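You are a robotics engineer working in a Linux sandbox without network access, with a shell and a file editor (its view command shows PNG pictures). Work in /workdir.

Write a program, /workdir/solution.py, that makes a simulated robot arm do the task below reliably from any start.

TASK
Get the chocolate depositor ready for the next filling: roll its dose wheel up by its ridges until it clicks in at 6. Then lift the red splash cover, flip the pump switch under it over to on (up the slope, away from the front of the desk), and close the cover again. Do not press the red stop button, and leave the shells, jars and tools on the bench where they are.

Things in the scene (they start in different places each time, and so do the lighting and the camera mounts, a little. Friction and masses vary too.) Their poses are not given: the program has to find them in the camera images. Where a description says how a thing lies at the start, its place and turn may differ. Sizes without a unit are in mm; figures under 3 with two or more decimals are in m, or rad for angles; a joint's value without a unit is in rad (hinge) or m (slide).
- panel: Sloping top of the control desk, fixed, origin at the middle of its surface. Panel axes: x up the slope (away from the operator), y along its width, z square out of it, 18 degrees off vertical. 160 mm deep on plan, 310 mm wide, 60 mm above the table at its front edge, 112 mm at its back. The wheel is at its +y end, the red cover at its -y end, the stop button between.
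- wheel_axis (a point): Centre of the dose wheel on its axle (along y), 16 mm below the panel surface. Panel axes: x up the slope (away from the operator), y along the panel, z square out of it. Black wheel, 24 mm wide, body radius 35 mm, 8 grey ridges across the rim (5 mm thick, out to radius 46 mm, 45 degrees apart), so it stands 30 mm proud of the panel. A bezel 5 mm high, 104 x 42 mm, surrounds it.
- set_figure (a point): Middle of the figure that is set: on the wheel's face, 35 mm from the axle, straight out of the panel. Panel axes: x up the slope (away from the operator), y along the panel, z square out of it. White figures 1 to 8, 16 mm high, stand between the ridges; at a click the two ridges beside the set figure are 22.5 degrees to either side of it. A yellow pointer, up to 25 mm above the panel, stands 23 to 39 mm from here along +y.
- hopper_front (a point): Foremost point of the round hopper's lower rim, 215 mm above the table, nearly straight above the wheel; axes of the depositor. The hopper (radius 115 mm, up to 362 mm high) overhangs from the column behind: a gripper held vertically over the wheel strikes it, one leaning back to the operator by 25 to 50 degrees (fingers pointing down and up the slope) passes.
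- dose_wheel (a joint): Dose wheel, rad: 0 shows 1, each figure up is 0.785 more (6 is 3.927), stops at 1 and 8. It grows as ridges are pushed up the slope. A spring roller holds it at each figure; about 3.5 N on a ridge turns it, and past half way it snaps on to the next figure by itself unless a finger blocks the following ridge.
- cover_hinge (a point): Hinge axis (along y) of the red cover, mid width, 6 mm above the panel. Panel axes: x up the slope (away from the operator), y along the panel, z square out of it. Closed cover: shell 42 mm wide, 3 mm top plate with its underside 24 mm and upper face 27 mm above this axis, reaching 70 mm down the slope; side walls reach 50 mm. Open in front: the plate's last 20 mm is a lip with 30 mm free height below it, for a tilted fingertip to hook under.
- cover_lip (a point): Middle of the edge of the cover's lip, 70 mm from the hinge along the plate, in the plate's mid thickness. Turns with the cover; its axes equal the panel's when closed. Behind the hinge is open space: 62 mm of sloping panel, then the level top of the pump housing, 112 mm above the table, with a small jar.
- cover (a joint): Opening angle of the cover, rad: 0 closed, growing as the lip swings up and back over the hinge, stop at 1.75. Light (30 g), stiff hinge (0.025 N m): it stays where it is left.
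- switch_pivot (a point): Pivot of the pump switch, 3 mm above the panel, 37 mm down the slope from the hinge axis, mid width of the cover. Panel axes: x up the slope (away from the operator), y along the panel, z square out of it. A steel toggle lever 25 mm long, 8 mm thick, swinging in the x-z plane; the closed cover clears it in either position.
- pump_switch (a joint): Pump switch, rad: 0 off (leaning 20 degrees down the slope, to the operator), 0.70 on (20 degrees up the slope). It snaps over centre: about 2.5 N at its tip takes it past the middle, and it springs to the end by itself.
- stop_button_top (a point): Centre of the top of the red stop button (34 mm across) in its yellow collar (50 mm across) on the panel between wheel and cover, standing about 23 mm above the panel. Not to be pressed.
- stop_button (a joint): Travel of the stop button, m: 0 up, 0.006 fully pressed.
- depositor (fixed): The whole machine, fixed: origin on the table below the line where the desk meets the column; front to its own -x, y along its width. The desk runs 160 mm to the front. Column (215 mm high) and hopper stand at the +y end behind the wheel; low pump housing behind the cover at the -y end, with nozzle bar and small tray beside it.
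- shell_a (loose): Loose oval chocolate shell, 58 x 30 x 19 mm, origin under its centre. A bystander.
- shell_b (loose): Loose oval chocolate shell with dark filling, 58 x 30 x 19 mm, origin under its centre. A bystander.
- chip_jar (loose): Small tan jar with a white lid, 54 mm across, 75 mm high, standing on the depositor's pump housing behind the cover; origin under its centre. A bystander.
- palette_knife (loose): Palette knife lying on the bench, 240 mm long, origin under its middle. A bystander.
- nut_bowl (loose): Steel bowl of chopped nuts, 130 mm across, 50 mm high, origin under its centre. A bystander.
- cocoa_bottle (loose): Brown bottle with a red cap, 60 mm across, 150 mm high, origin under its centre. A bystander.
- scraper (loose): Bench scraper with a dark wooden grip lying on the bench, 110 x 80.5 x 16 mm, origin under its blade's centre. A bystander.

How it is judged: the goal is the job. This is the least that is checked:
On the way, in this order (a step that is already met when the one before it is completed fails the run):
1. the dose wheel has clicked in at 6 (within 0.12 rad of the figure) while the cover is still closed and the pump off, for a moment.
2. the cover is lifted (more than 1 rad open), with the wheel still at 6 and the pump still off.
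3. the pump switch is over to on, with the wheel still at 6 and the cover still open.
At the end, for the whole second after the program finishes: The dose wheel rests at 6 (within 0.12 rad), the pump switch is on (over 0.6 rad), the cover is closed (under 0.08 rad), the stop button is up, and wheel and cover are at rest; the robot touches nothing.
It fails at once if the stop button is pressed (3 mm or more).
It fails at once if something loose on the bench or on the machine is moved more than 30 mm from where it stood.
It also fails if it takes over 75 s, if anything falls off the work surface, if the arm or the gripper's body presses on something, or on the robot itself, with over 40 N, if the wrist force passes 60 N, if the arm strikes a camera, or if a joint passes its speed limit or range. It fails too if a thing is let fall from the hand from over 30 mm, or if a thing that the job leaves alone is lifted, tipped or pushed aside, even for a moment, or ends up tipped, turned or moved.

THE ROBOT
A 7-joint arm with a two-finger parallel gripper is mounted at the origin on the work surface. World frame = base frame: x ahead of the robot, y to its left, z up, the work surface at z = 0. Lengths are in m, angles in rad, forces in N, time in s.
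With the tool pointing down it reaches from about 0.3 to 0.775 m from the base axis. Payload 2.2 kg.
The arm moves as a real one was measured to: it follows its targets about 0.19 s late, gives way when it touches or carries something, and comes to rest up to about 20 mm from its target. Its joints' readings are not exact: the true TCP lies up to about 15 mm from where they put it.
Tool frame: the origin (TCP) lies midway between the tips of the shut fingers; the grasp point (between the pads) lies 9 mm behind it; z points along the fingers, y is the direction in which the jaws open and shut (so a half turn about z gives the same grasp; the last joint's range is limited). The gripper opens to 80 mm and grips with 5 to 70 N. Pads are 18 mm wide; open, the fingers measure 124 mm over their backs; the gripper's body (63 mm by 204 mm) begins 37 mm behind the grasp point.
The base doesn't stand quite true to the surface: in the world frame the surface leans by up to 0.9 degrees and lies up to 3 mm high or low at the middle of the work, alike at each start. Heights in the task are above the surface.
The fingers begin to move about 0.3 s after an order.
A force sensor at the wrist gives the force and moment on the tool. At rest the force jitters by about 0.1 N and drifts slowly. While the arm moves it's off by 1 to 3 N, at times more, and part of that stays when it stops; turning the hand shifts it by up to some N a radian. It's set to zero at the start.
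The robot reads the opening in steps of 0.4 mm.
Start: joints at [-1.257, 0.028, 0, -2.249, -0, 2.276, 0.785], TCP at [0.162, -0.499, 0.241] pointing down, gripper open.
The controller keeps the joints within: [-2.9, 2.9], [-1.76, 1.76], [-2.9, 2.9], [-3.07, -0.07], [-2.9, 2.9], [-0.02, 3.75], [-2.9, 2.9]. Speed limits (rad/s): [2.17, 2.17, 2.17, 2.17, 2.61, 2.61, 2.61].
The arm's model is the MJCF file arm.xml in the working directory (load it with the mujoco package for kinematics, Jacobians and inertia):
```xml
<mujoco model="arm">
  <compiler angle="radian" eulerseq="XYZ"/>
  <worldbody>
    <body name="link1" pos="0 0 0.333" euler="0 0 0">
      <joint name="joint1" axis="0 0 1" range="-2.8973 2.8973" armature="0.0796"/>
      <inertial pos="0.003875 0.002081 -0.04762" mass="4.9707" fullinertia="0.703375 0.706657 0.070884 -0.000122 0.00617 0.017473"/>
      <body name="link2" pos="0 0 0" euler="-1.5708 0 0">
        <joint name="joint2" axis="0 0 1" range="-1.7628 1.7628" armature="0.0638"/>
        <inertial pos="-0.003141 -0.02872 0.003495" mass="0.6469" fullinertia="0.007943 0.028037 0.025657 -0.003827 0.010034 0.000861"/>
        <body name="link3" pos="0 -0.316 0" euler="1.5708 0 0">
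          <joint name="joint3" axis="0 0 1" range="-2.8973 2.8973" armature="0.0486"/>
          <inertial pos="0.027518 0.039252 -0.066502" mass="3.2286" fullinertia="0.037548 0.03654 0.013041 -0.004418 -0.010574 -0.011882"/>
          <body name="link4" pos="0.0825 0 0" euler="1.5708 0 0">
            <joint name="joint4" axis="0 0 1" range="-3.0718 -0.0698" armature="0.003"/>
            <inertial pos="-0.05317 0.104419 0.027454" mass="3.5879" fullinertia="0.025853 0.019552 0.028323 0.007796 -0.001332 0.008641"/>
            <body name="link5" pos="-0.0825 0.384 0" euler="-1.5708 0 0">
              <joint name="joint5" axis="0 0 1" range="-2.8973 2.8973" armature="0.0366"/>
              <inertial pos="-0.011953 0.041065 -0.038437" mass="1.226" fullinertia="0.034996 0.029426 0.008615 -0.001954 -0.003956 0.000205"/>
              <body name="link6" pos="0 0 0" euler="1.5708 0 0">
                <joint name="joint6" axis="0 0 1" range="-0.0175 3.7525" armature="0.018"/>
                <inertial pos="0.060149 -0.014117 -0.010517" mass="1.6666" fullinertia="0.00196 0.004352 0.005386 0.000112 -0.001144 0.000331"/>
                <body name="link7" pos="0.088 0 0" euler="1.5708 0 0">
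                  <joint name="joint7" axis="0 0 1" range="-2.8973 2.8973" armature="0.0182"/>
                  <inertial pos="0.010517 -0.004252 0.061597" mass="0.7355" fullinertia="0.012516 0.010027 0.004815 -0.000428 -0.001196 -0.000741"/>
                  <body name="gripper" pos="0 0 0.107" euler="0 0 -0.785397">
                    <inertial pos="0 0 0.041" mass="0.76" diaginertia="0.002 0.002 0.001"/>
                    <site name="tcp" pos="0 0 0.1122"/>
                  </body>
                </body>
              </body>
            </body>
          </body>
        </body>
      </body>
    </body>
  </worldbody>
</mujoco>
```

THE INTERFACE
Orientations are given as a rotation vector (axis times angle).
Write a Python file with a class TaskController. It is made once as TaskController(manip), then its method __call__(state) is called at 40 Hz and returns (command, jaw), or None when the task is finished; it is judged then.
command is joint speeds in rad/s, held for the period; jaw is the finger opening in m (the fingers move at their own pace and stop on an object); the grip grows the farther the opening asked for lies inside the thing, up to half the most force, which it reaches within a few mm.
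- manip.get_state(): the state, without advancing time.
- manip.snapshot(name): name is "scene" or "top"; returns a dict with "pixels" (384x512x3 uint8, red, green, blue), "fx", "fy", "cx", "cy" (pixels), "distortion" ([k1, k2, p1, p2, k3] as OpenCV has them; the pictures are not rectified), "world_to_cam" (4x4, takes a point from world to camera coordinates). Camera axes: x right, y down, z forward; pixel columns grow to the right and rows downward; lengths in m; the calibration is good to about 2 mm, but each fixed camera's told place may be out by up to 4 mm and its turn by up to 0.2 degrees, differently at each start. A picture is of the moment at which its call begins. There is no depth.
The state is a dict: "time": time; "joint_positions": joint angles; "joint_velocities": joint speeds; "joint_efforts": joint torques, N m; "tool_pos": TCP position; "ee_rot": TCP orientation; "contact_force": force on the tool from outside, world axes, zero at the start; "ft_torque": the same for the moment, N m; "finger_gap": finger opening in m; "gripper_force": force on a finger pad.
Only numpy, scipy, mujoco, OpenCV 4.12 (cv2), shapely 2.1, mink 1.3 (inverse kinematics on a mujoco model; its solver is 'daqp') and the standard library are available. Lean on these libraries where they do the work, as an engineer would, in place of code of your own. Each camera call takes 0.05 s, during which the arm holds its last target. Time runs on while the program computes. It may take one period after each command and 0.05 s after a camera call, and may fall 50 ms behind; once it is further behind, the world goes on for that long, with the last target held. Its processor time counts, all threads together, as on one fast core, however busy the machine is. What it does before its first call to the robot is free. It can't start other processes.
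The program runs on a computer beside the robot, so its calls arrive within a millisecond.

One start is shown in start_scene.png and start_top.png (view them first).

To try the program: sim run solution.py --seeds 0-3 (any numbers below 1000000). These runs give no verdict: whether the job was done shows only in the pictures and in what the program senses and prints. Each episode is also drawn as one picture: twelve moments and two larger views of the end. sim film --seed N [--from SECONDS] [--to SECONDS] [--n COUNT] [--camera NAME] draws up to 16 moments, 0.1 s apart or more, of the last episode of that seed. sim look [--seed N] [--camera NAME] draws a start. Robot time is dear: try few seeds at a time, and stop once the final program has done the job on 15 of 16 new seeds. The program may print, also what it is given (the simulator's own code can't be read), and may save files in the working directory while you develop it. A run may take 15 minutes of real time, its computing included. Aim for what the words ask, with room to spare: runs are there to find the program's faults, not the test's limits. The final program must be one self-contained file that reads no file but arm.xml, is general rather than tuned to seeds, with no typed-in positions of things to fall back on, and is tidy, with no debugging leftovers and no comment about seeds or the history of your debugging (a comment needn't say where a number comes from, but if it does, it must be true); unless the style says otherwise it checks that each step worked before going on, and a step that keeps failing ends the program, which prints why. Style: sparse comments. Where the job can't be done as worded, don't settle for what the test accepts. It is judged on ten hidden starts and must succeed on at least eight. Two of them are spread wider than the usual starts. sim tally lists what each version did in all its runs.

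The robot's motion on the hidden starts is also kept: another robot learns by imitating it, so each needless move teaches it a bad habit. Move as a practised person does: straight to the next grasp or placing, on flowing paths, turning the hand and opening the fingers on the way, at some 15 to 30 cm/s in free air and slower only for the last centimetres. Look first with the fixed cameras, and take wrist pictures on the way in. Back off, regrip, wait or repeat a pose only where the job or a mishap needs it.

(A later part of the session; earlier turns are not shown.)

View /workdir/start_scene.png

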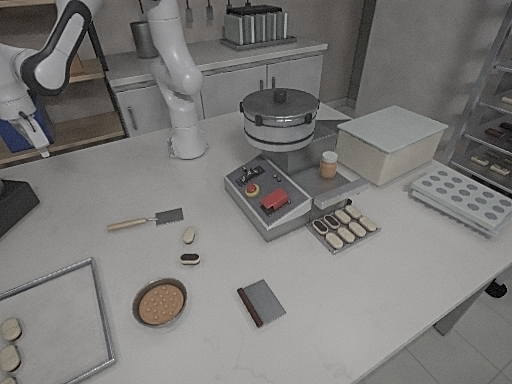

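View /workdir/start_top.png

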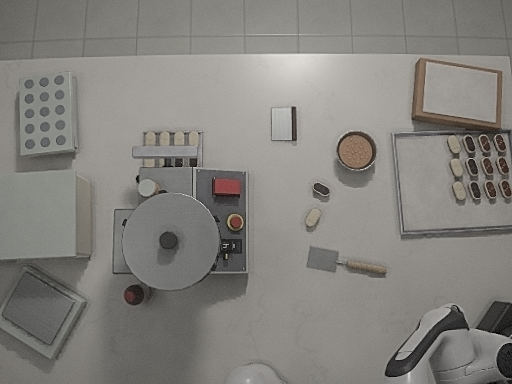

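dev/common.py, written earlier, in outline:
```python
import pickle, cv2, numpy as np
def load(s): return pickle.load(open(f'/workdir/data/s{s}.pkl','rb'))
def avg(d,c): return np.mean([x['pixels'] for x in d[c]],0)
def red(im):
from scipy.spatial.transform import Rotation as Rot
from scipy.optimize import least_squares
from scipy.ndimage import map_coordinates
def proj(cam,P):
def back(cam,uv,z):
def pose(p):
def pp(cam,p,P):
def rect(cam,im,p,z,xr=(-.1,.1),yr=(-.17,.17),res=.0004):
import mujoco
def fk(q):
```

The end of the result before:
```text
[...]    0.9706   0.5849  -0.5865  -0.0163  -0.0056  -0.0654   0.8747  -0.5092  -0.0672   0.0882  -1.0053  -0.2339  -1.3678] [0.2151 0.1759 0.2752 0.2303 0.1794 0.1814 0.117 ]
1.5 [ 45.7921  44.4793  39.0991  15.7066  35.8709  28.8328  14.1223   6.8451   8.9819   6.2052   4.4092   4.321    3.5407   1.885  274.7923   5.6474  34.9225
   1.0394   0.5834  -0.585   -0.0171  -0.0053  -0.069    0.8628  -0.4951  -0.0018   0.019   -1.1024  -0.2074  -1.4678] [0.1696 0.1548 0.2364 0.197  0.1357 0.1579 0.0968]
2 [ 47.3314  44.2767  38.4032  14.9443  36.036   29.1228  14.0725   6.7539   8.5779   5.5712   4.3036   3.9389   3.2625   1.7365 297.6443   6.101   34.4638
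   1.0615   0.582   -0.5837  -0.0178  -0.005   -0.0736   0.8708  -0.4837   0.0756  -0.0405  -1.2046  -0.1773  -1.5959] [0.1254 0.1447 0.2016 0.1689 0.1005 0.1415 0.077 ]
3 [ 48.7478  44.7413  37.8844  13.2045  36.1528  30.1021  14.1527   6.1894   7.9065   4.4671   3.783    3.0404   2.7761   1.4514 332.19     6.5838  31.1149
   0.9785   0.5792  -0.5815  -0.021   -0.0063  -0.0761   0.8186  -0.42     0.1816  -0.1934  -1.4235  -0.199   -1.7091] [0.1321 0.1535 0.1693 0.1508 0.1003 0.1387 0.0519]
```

```bash
cd /workdir/dev; cat > ident.py <<'E'
from common import *
import sys
from scipy.signal import savgol_filter
def prep(fn):
    log=pickle.load(open(fn,'rb'))[0]
    g=lambda k:np.array([l[k] for l in log]); t=g('time'); q=g('joint_positions'); v=g('joint_velocities'); tau=g('joint_efforts')
    lim=np.array([2.17]*4+[2.61]*3); c=np.clip(g('cmd'),-lim,lim); tg=q[0]+np.cumsum(c,0)*.025
    return t,q,v,tau,tg
t,q,v,tau,tg=prep('../data/explore.pkl')
a=savgol_filter(v,7,2,deriv=1,delta=.025,axis=0); ID=[];JJ=[];G=[]
for i in range(len(t)):
    f=fk(q[i]); JJ.append(f[2]); G.append(f[3]); D.qvel[:]=v[i]; D.qacc[:]=a[i]; mujoco.mj_inverse(M,D); ID.append(D.qfrc_inverse-f[3])
ID=np.array(ID);JJ=np.array(JJ);G=np.array(G); m=np.arange(30,len(t))
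for dl in [2,3,3.5,4,4.5,5]:
    tgd=np.array([np.interp(np.arange(len(t))-dl,np.arange(len(t)),tg[:,j]) for j in range(7)]).T
    def pred(p):
        e=tgd-q
        Kx=np.r_[[p[14]]*3,[p[15]]*3]; Dx=np.r_[[p[16]]*3,[p[17]]*3]
        return p[:7]*e-p[7:14]*v+np.einsum('nij,ni->nj',JJ,Kx*np.einsum('nij,nj->ni',JJ,e)-Dx*np.einsum('nij,nj->ni',JJ,v))+p[18:25]
    p0=np.r_[40,30,50,25,35,25,10,4,6,5,5,3,2,1,400,15,37,2,np.zeros(7)]
    r=least_squares(lambda p:(pred(p)-(tau-G))[m].ravel(),p0,loss='soft_l1',f_scale=.05); print(dl,r.x,r.fun.reshape(-1,7).std(0))
y=tau-G-ID
for j in range(7):
    k=abs(v[:,j])>.01; k[:30]=0; A=np.c_[np.sign(v[k,j]),v[k,j],np.ones(k.sum()),a[k,j]]; x=np.linalg.lstsq(A,y[k,j],rcond=None)[0]; print(j,x,(A@x-y[k,j]).std())
plot(t,[(f'j{j}',np.c_[y[:,j],np.tanh(v[:,j]/.01)]) for j in range(7)],H=180)
E
python ident.py
```

View /tmp/a.png

```text
2 [ 44.7568  44.3643  44.6392  13.3656  35.5305  29.9088  14.4284   7.1079   9.4025   7.4062   3.7839   4.6647   4.0286   2.0392 253.6767   4.5201  34.683
   0.9297  -0.1838  -0.4802  -0.0453   0.2869  -0.0161   0.0256  -0.0436] [0.2118 0.2325 0.2986 0.2625 0.1814 0.1992 0.1289]
3 [ 48.1001  45.0181  43.0709  10.1412  35.4215  29.4182  13.783    6.9203   8.8746   5.9449   3.0582   3.8194   3.2433   1.662  289.2217   6.3807  33.4329
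   1.2041  -0.1706  -0.4355  -0.0887   0.1918  -0.0609   0.0769  -0.0404] [0.1335 0.2018 0.2501 0.2037 0.0943 0.1445 0.0842]
3.5 [ 49.4244  44.7263  42.6518   9.6275  35.2608  29.6524  13.583    6.7451   8.3454   5.3938   2.9842   3.2908   2.8845   1.4895 306.8528   6.9826  31.7486
   1.2982  -0.1631  -0.4058  -0.1158   0.1429  -0.0804   0.1055  -0.039 ] [0.1271 0.2007 0.2295 0.1865 0.0765 0.135  0.0696]
4 [ 49.8001  45.287   42.6922   9.2396  35.1899  30.157   13.5928   6.2411   8.0252   4.6518   2.8073   2.8109   2.6379   1.3526 320.6424   7.208   29.7324
   1.2582  -0.1679  -0.3762  -0.1403   0.1014  -0.0899   0.1309  -0.039 ] [0.1623 0.2012 0.2251 0.1761 0.0867 0.1327 0.0596]
4.5 [ 49.7592  45.3647  42.9797   8.6397  35.0295  30.6243  13.7069   5.6651   7.5778   3.898    2.5022   2.3154   2.3707   1.2032 325.2453   7.2084  26.7612
   1.1903  -0.1747  -0.3599  -0.1506   0.0883  -0.0934   0.1481  -0.0402] [0.2264 0.2109 0.232  0.1754 0.1097 0.1349 0.0562]
5 [ 49.5516  45.3631  43.9078   8.5908  35.0255  30.9656  13.9038   5.0653   7.065    3.2086   2.3003   1.8664   2.0757   1.0506 318.0027   6.8712  22.6653
   1.0405  -0.1729  -0.3652  -0.1488   0.1106  -0.0873   0.1466  -0.0401] [0.3116 0.2268 0.2507 0.1826 0.1368 0.1365 0.0585]
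0 [ 0.9455 -0.4991 -0.5256 -0.0081] 0.0761198503355224
1 [ 1.2018  0.1558 -1.3634  0.1135] 0.16464502665545452
2 [ 0.8838 -1.8778  0.5437  0.0383] 0.29244000731337805
3 [ 0.7928 -0.1532  0.6711 -0.0156] 0.09129605309189014
4 [ 0.8114 -0.1019  0.0403 -0.0152] 0.036331178374307826
5 [ 0.8525 -0.1072 -0.3551 -0.0261] 0.09195600348392288
6 [ 0.5399 -0.0013 -0.0003  0.0219] 0.0201479350299013
```

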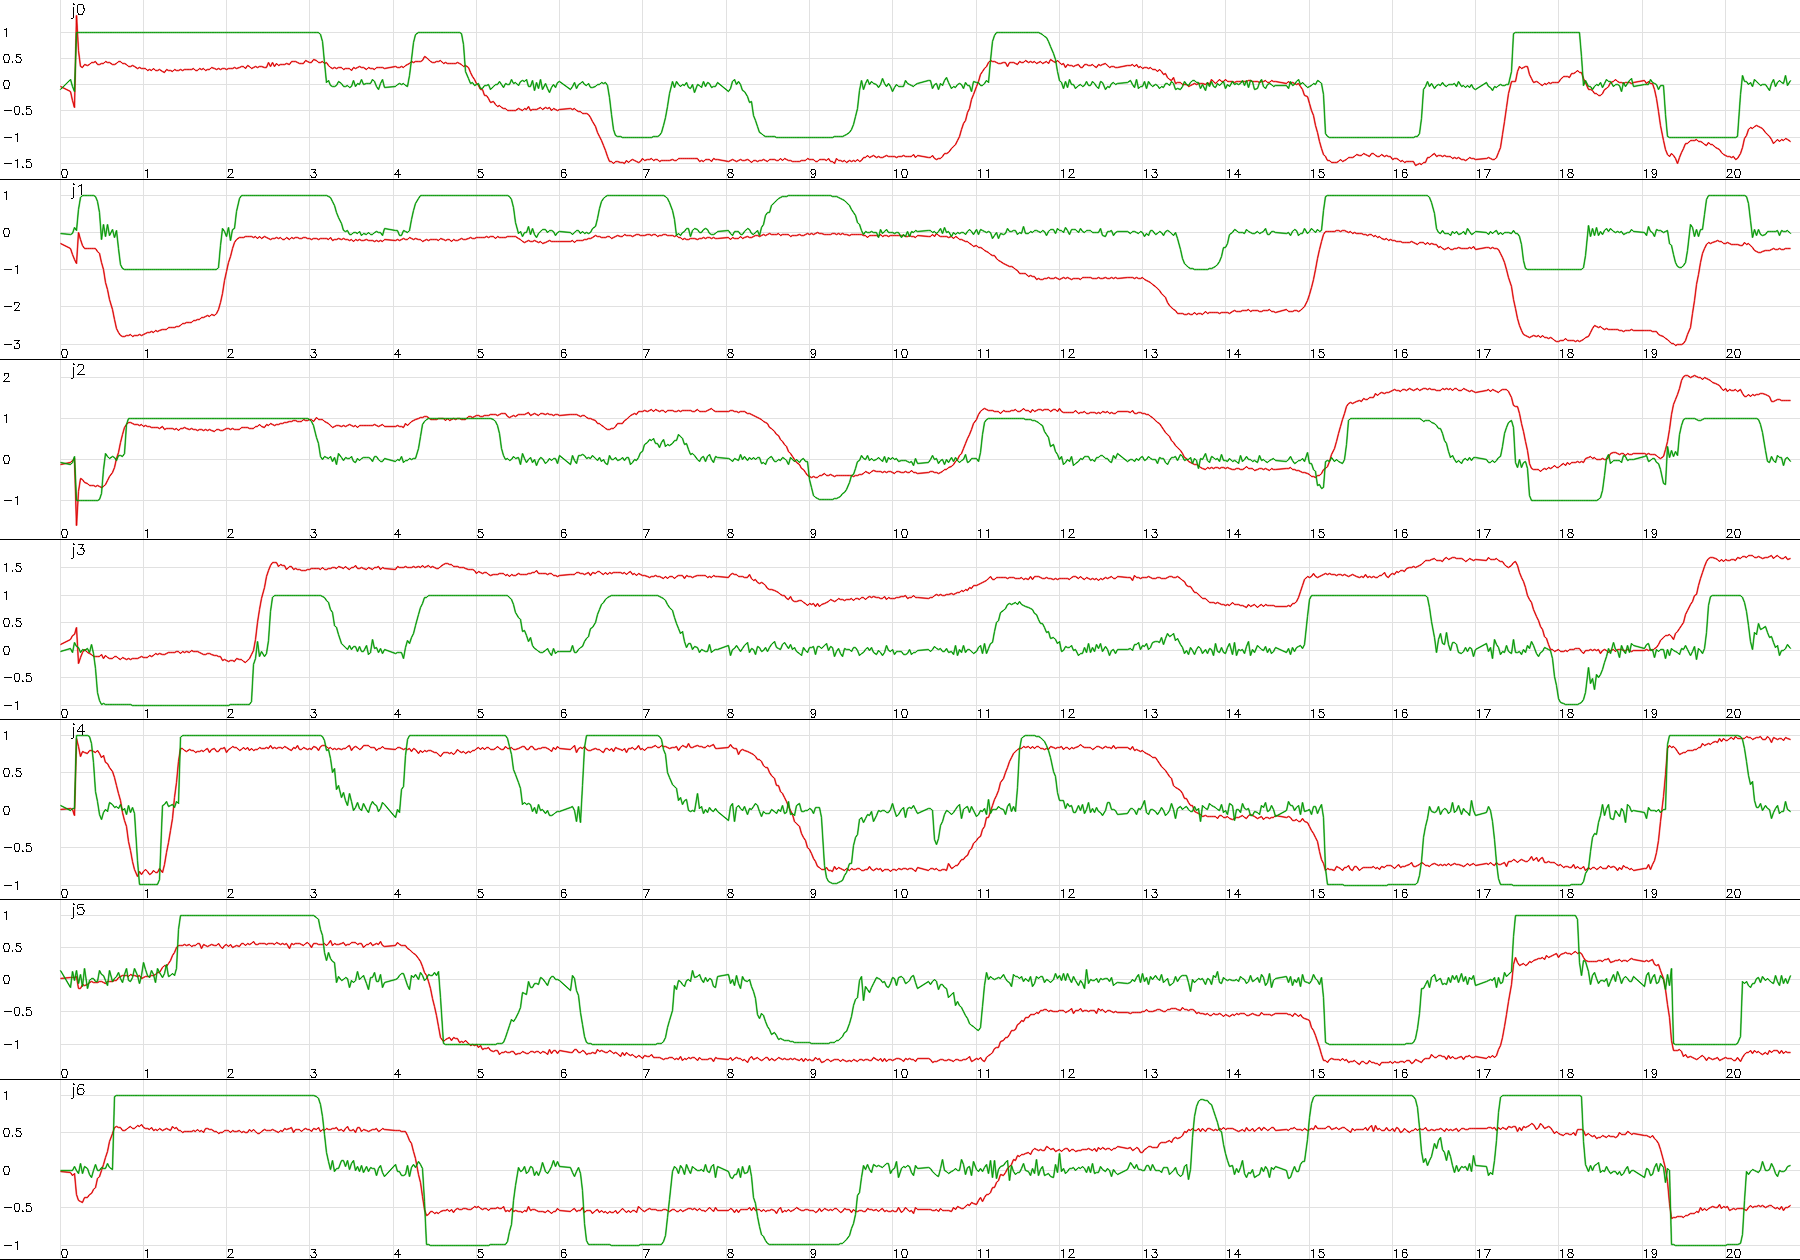

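```bash
cd /workdir/dev; cat > ident2.py <<'E'
exec(open('ident.py').read().split('for dl in')[0])
from scipy.signal import lfilter
N=np.arange(len(t))
def sh(x,d): return np.array([np.interp(N-d,N,x[:,j]) for j in range(7)]).T
def pred(p):
    al=1/(1+abs(p[33])); x=lfilter([al],[1,al-1],tg-tg[0],axis=0)+tg[0]
    e=sh(x,p[32])-q-p[25:32]; vv=v+p[34]*a*.025
    Kx=np.r_[[p[14]]*3,[p[15]]*3]; Dx=np.r_[[p[16]]*3,[p[17]]*3]
    return p[:7]*e-p[7:14]*vv+np.einsum('nij,ni->nj',JJ,Kx*np.einsum('nij,nj->ni',JJ,e)-Dx*np.einsum('nij,nj->ni',JJ,vv))+p[18:25]*0+p[35]*G
p0=np.r_[40,30,50,25,35,25,10,4,6,5,5,3,2,1,400,15,37,2,np.zeros(14),2.3,1,0,0]
r=least_squares(lambda p:(pred(p)-(tau-G))[m].ravel(),p0,loss='soft_l1',f_scale=.05,x_scale='jac'); print(r.x,r.fun.reshape(-1,7).std(0))
plot(t[m],[(f'j{j}',np.c_[(tau-G)[m,j],pred(r.x)[m,j]]) for j in range(7)],H=180)
E
python ident2.py
```

View /tmp/a.png

```text
[  47.9969   44.3035   35.9666   12.1425   35.9687   30.9241   13.9588    5.6909    7.6525    4.0536    3.2095    2.9585    2.6745    1.3616  322.0368
    6.298    29.9407    0.9866  -11.0095 -241.2956 -239.609  -176.343   -17.0757  274.994  -114.4269    0.002     0.0048   -0.002     0.0026    0.0014
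   -0.0026    0.0011    2.8577    1.1945   -0.3907    0.0025] [0.1119 0.1632 0.177  0.1729 0.0842 0.1497 0.068 ]
```

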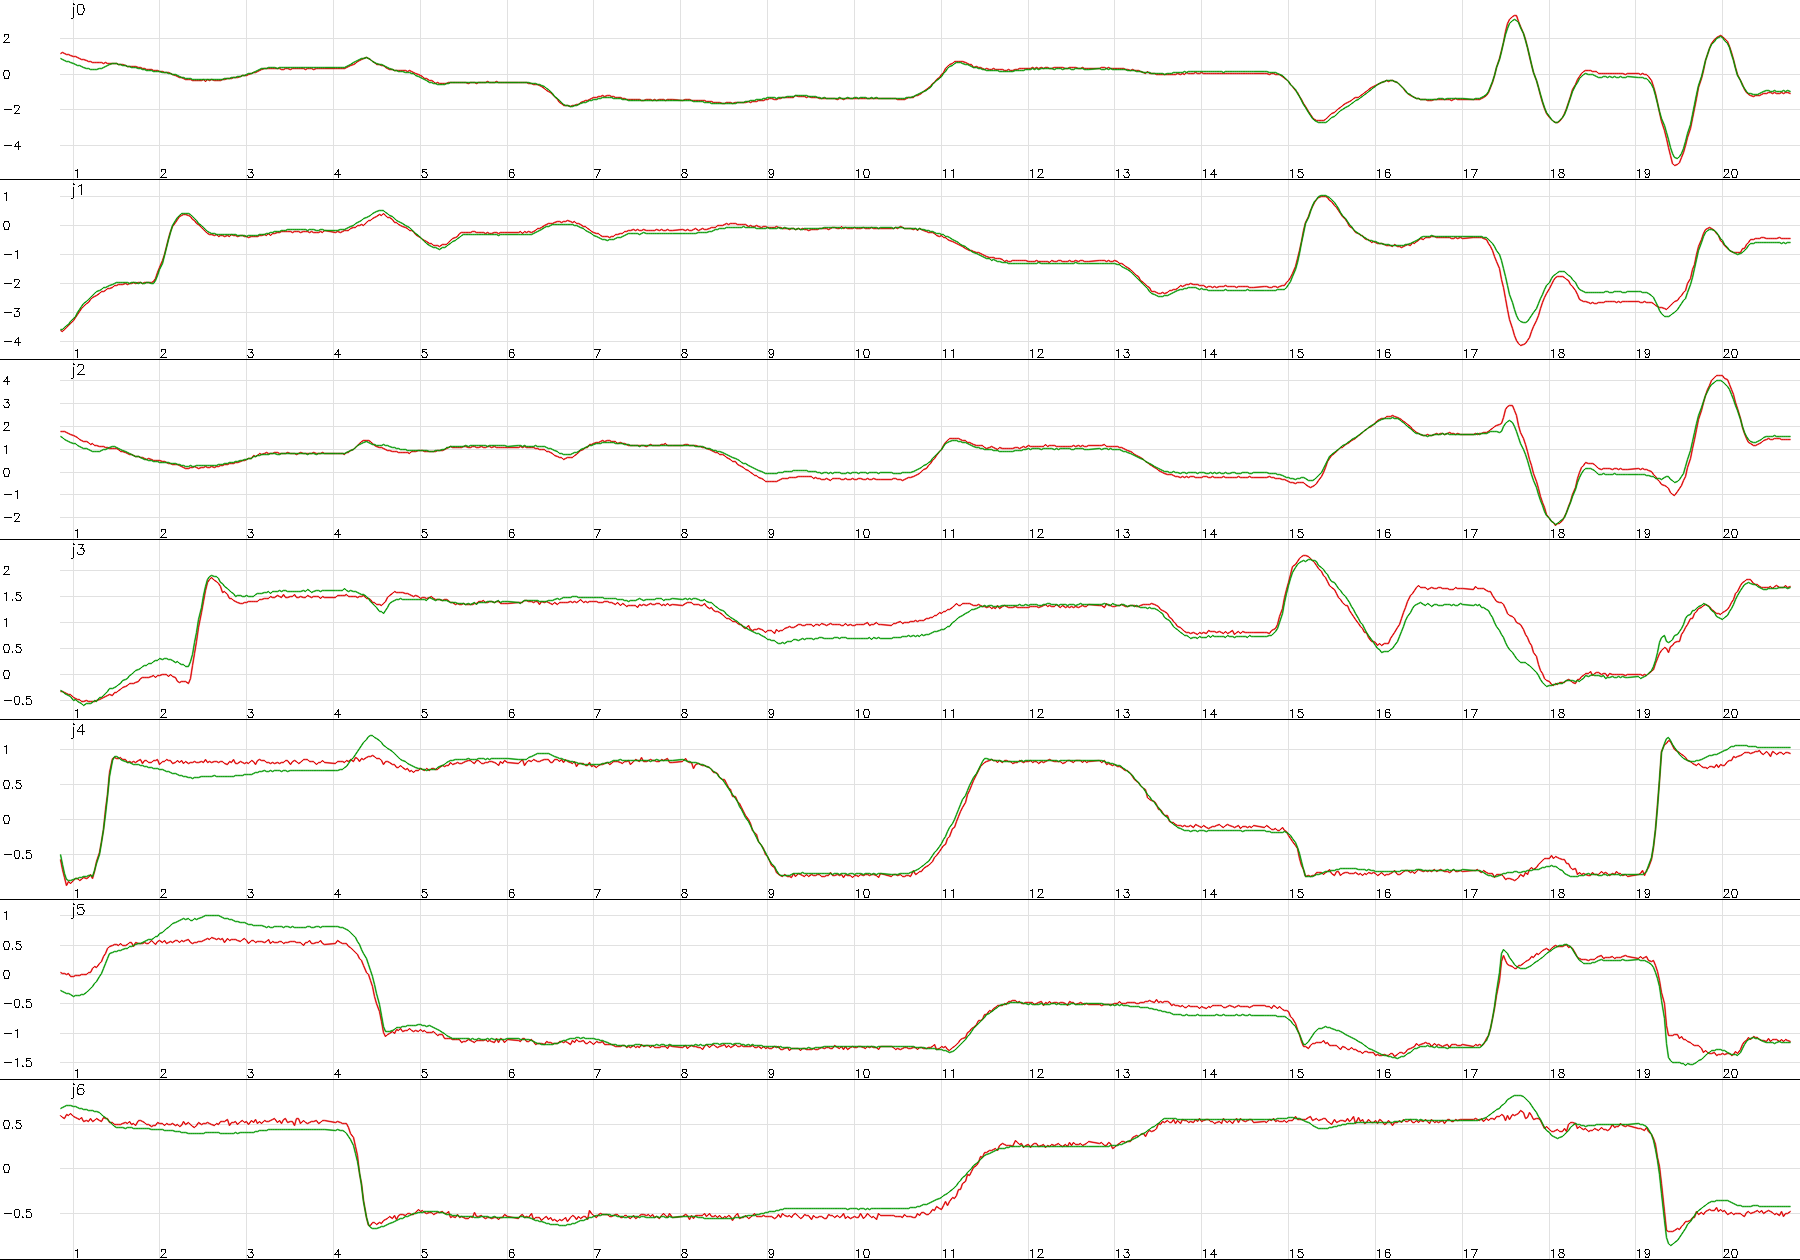

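```bash
cd /workdir/dev; cat > ident3.py <<'E'
exec(open('ident2.py').read().split('p0=')[0])
J0=JJ.copy(); Z=np.array([fk(x)[1][:,2] for x in q])
for off in [.06,.1122,.16]:
    JJ=J0.copy(); JJ[:,:3]+=np.cross(J0[:,3:],-off*Z[:,:,None],axis=1)
    p0=np.r_[40,30,50,25,35,25,10,4,6,5,5,3,2,1,400,15,37,2,np.zeros(14),2.3,1,0,0]
    r=least_squares(lambda p:(pred(p)-(tau-G))[m].ravel(),p0,loss='soft_l1',f_scale=.05,x_scale='jac'); print(off,r.x[:18],r.x[25:],r.fun.reshape(-1,7).std(0))
E
python ident3.py
```

```text
0.06 [ 43.3506  37.0174  44.2029  18.7559  35.7245  29.2637  11.9508   5.517    7.0629   5.3348   4.6588   3.0058   2.635    1.2627 373.4176  10.9324  34.9927
   1.5823] [ 0.0018  0.0073 -0.0012  0.0027  0.0006 -0.0007  0.0002  3.5125  0.4253 -0.1151 -0.0076] [0.058  0.0919 0.0667 0.0762 0.046  0.0906 0.0319]
0.1122 [ 40.4361  29.8077  51.6318  25.9169  34.7011  26.1173  10.0614   5.3288   6.3918   6.0788   5.719    2.8882   2.3415   1.0836 391.8123  14.9118  36.1751
   2.0659] [ 0.0015  0.0049 -0.0002  0.0025 -0.0004  0.0009  0.0013  3.8643  0.0973 -0.0336  0.0046] [0.0605 0.0291 0.0464 0.036  0.0203 0.0231 0.0195]
0.16 [ 37.0351  22.5546  57.1259  33.3322  33.9248  22.8646   9.0479   4.3366   5.4673   5.9321   6.2422   2.6285   1.9185   0.8893 386.6929  16.9175  35.1508
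   2.2766] [ 0.0017 -0.0012  0.0003  0.002  -0.0011  0.0008  0.0042  3.8139  0.3439 -0.1199  0.0315] [0.1272 0.1046 0.0906 0.0909 0.0428 0.0991 0.0262]
```

```bash
cd /workdir/dev; cat > g3.py <<'E'
from common import *
res=pickle.load(open('poses.pkl','rb'))
rows=[]
for s in [0,1,2,3,4,5,6,7,8,9,10,11,13,14]:
    d=load(s); out=[]
    ce={}
    for c in ('top','scene'):
        cam=d[c][0]; g=cv2.GaussianBlur(avg(d,c).mean(2),(0,0),1.2); p=res[s][c]; R=Rot.from_euler('z',p[2]).as_matrix()
        u=proj(cam,R@[.11,.07,.35]+[p[0],p[1],0]).astype(int); w=g[u[1]-14:u[1]+15,u[0]-14:u[0]+15]
        k=(w<(w.min()*.6+np.median(w)*.4)).astype('uint8'); n,l,st,cc=cv2.connectedComponentsWithStats(k); uv=cc[1+st[1:,4].argmax()]+u-14
        ce[c]=[(back(cam,uv,z)-[p[0],p[1],0])@R for z in (.36,)]
    print(s,ce)
T=[]
for s in [0,3,4,8]:
    d=load(s)
    for c in ('top','scene'):
        cam=d[c][0]; p=res[s][c]; R=Rot.from_euler('z',p[2]).as_matrix(); u0=proj(cam,R@[.07,.05,.24]+[p[0],p[1],0]).astype(int)-75
        im=cv2.resize(avg(d,c)[u0[1]:u0[1]+150,u0[0]:u0[0]+150].astype('uint8'),None,fx=3,fy=3,interpolation=cv2.INTER_CUBIC)[...,::-1].copy()
        a=np.linspace(0,6.283,40)
        for z in (.215,.335):
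            for u in proj(cam,np.c_[.11+.115*np.cos(a),.065+.115*np.sin(a),z+0*a]@R.T+[p[0],p[1],0]): cv2.circle(im,tuple(((u-u0)*3+1).astype(int)),1,(0,255,0),-1)
        T.append(im)
top=np.vstack([np.hstack(T[:4]),np.hstack(T[4:])])
F=[]
for ss in [[0,4,7,8,11],[1],[6]]:
    F.append(np.mean([rect(load(s)['top'][0],avg(load(s),'top'),res[s]['top'],.019,(-.04,.02),(.045,.105),.0001) for s in ss],0))
f=np.hstack(F).clip(0,255).astype('uint8')[...,::-1].copy()
for k in range(3): cv2.rectangle(f,(600*k+255,220),(600*k+345,380),(0,255,0))
cv2.imwrite('/tmp/a.png',np.vstack([top,f]))
E
python g3.py
```

View /tmp/a.png

```text
0 {'top': [array([0.097 , 0.0732, 0.36  ])], 'scene': [array([0.0833, 0.0383, 0.36  ])]}
1 {'top': [array([0.0994, 0.0725, 0.36  ])], 'scene': [array([0.0839, 0.0285, 0.36  ])]}
2 {'top': [array([0.0974, 0.0793, 0.36  ])], 'scene': [array([0.0733, 0.0185, 0.36  ])]}
3 {'top': [array([0.1022, 0.0811, 0.36  ])], 'scene': [array([0.0634, 0.0395, 0.36  ])]}
4 {'top': [array([0.1046, 0.0727, 0.36  ])], 'scene': [array([0.1006, 0.0282, 0.36  ])]}
5 {'top': [array([0.0993, 0.0753, 0.36  ])], 'scene': [array([0.071 , 0.0326, 0.36  ])]}
6 {'top': [array([0.1026, 0.0735, 0.36  ])], 'scene': [array([0.0736, 0.0344, 0.36  ])]}
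7 {'top': [array([0.1025, 0.0826, 0.36  ])], 'scene': [array([0.0626, 0.0449, 0.36  ])]}
8 {'top': [array([0.1044, 0.0755, 0.36  ])], 'scene': [array([0.0559, 0.0324, 0.36  ])]}
9 {'top': [array([0.0992, 0.0765, 0.36  ])], 'scene': [array([0.067 , 0.0398, 0.36  ])]}
10 {'top': [array([0.0993, 0.0733, 0.36  ])], 'scene': [array([0.0815, 0.0373, 0.36  ])]}
11 {'top': [array([0.1046, 0.0743, 0.36  ])], 'scene': [array([0.0934, 0.0273, 0.36  ])]}
13 {'top': [array([0.0985, 0.0796, 0.36  ])], 'scene': [array([0.0606, 0.0378, 0.36  ])]}
14 {'top': [array([0.1053, 0.0794, 0.36  ])], 'scene': [array([0.0782, 0.0422, 0.36  ])]}
```

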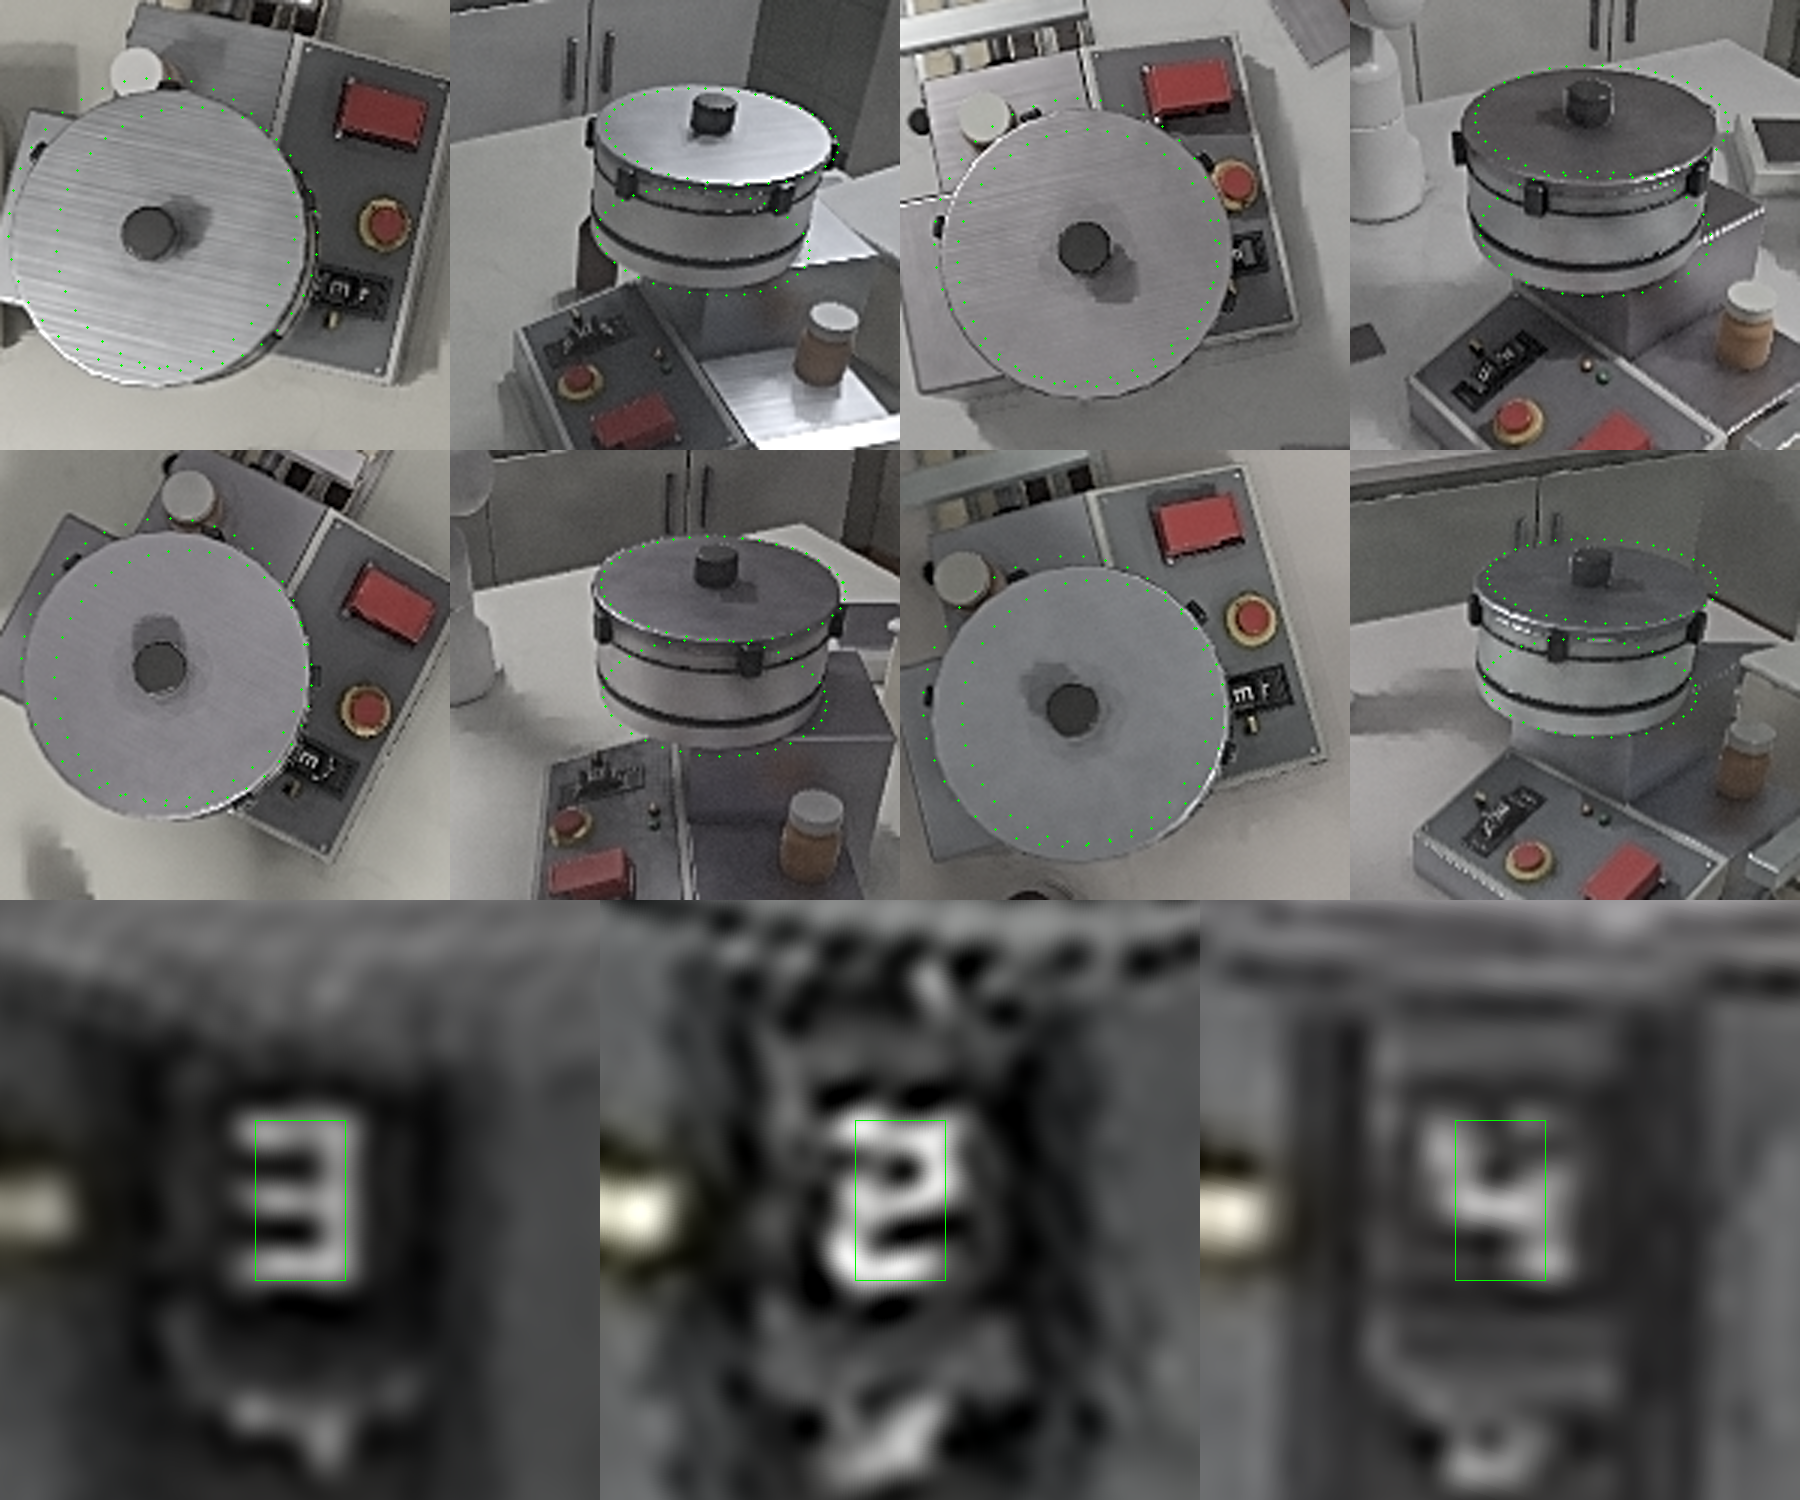

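```bash
cd /workdir/dev; cat > g4.py <<'E'
from common import *
log,pics=pickle.load(open('../data/explore.pkl','rb'))
T=[]
for i in [4,7,9]:
    st,cam,_=pics[i]; R=Rot.from_rotvec(st['ee_rot']).as_matrix(); print(np.degrees(np.arccos(-R[2,2])),R[:,0])
    Z,Y=np.meshgrid(np.arange(.02,-.08,-.0002),np.arange(.05,-.05,-.0002),indexing='ij')
    uv=proj(cam,np.stack([Z*0+.009*np.sign(R[2,0]),Y,Z],-1)@R.T+st['tool_pos']).astype('float32')
    im=cv2.remap(cam['pixels'],uv[...,0],uv[...,1],cv2.INTER_CUBIC)[...,::-1].copy()
    for a in range(0,500,50):
        for b in range(0,500,50): cv2.circle(im,(a,b),2 if (a,b)!=(250,100) else 5,(0,255,0),-1)
    T.append(im)
cv2.imwrite('/tmp/a.png',np.hstack(T))
E
python g4.py
```

View /tmp/a.png

```text
53.679712929578194 [-0.1344 -0.5769 -0.8056]
69.06656656693455 [-0.0057 -0.3764 -0.9264]
71.11474932237154 [-0.0155 -0.3342 -0.9424]
```

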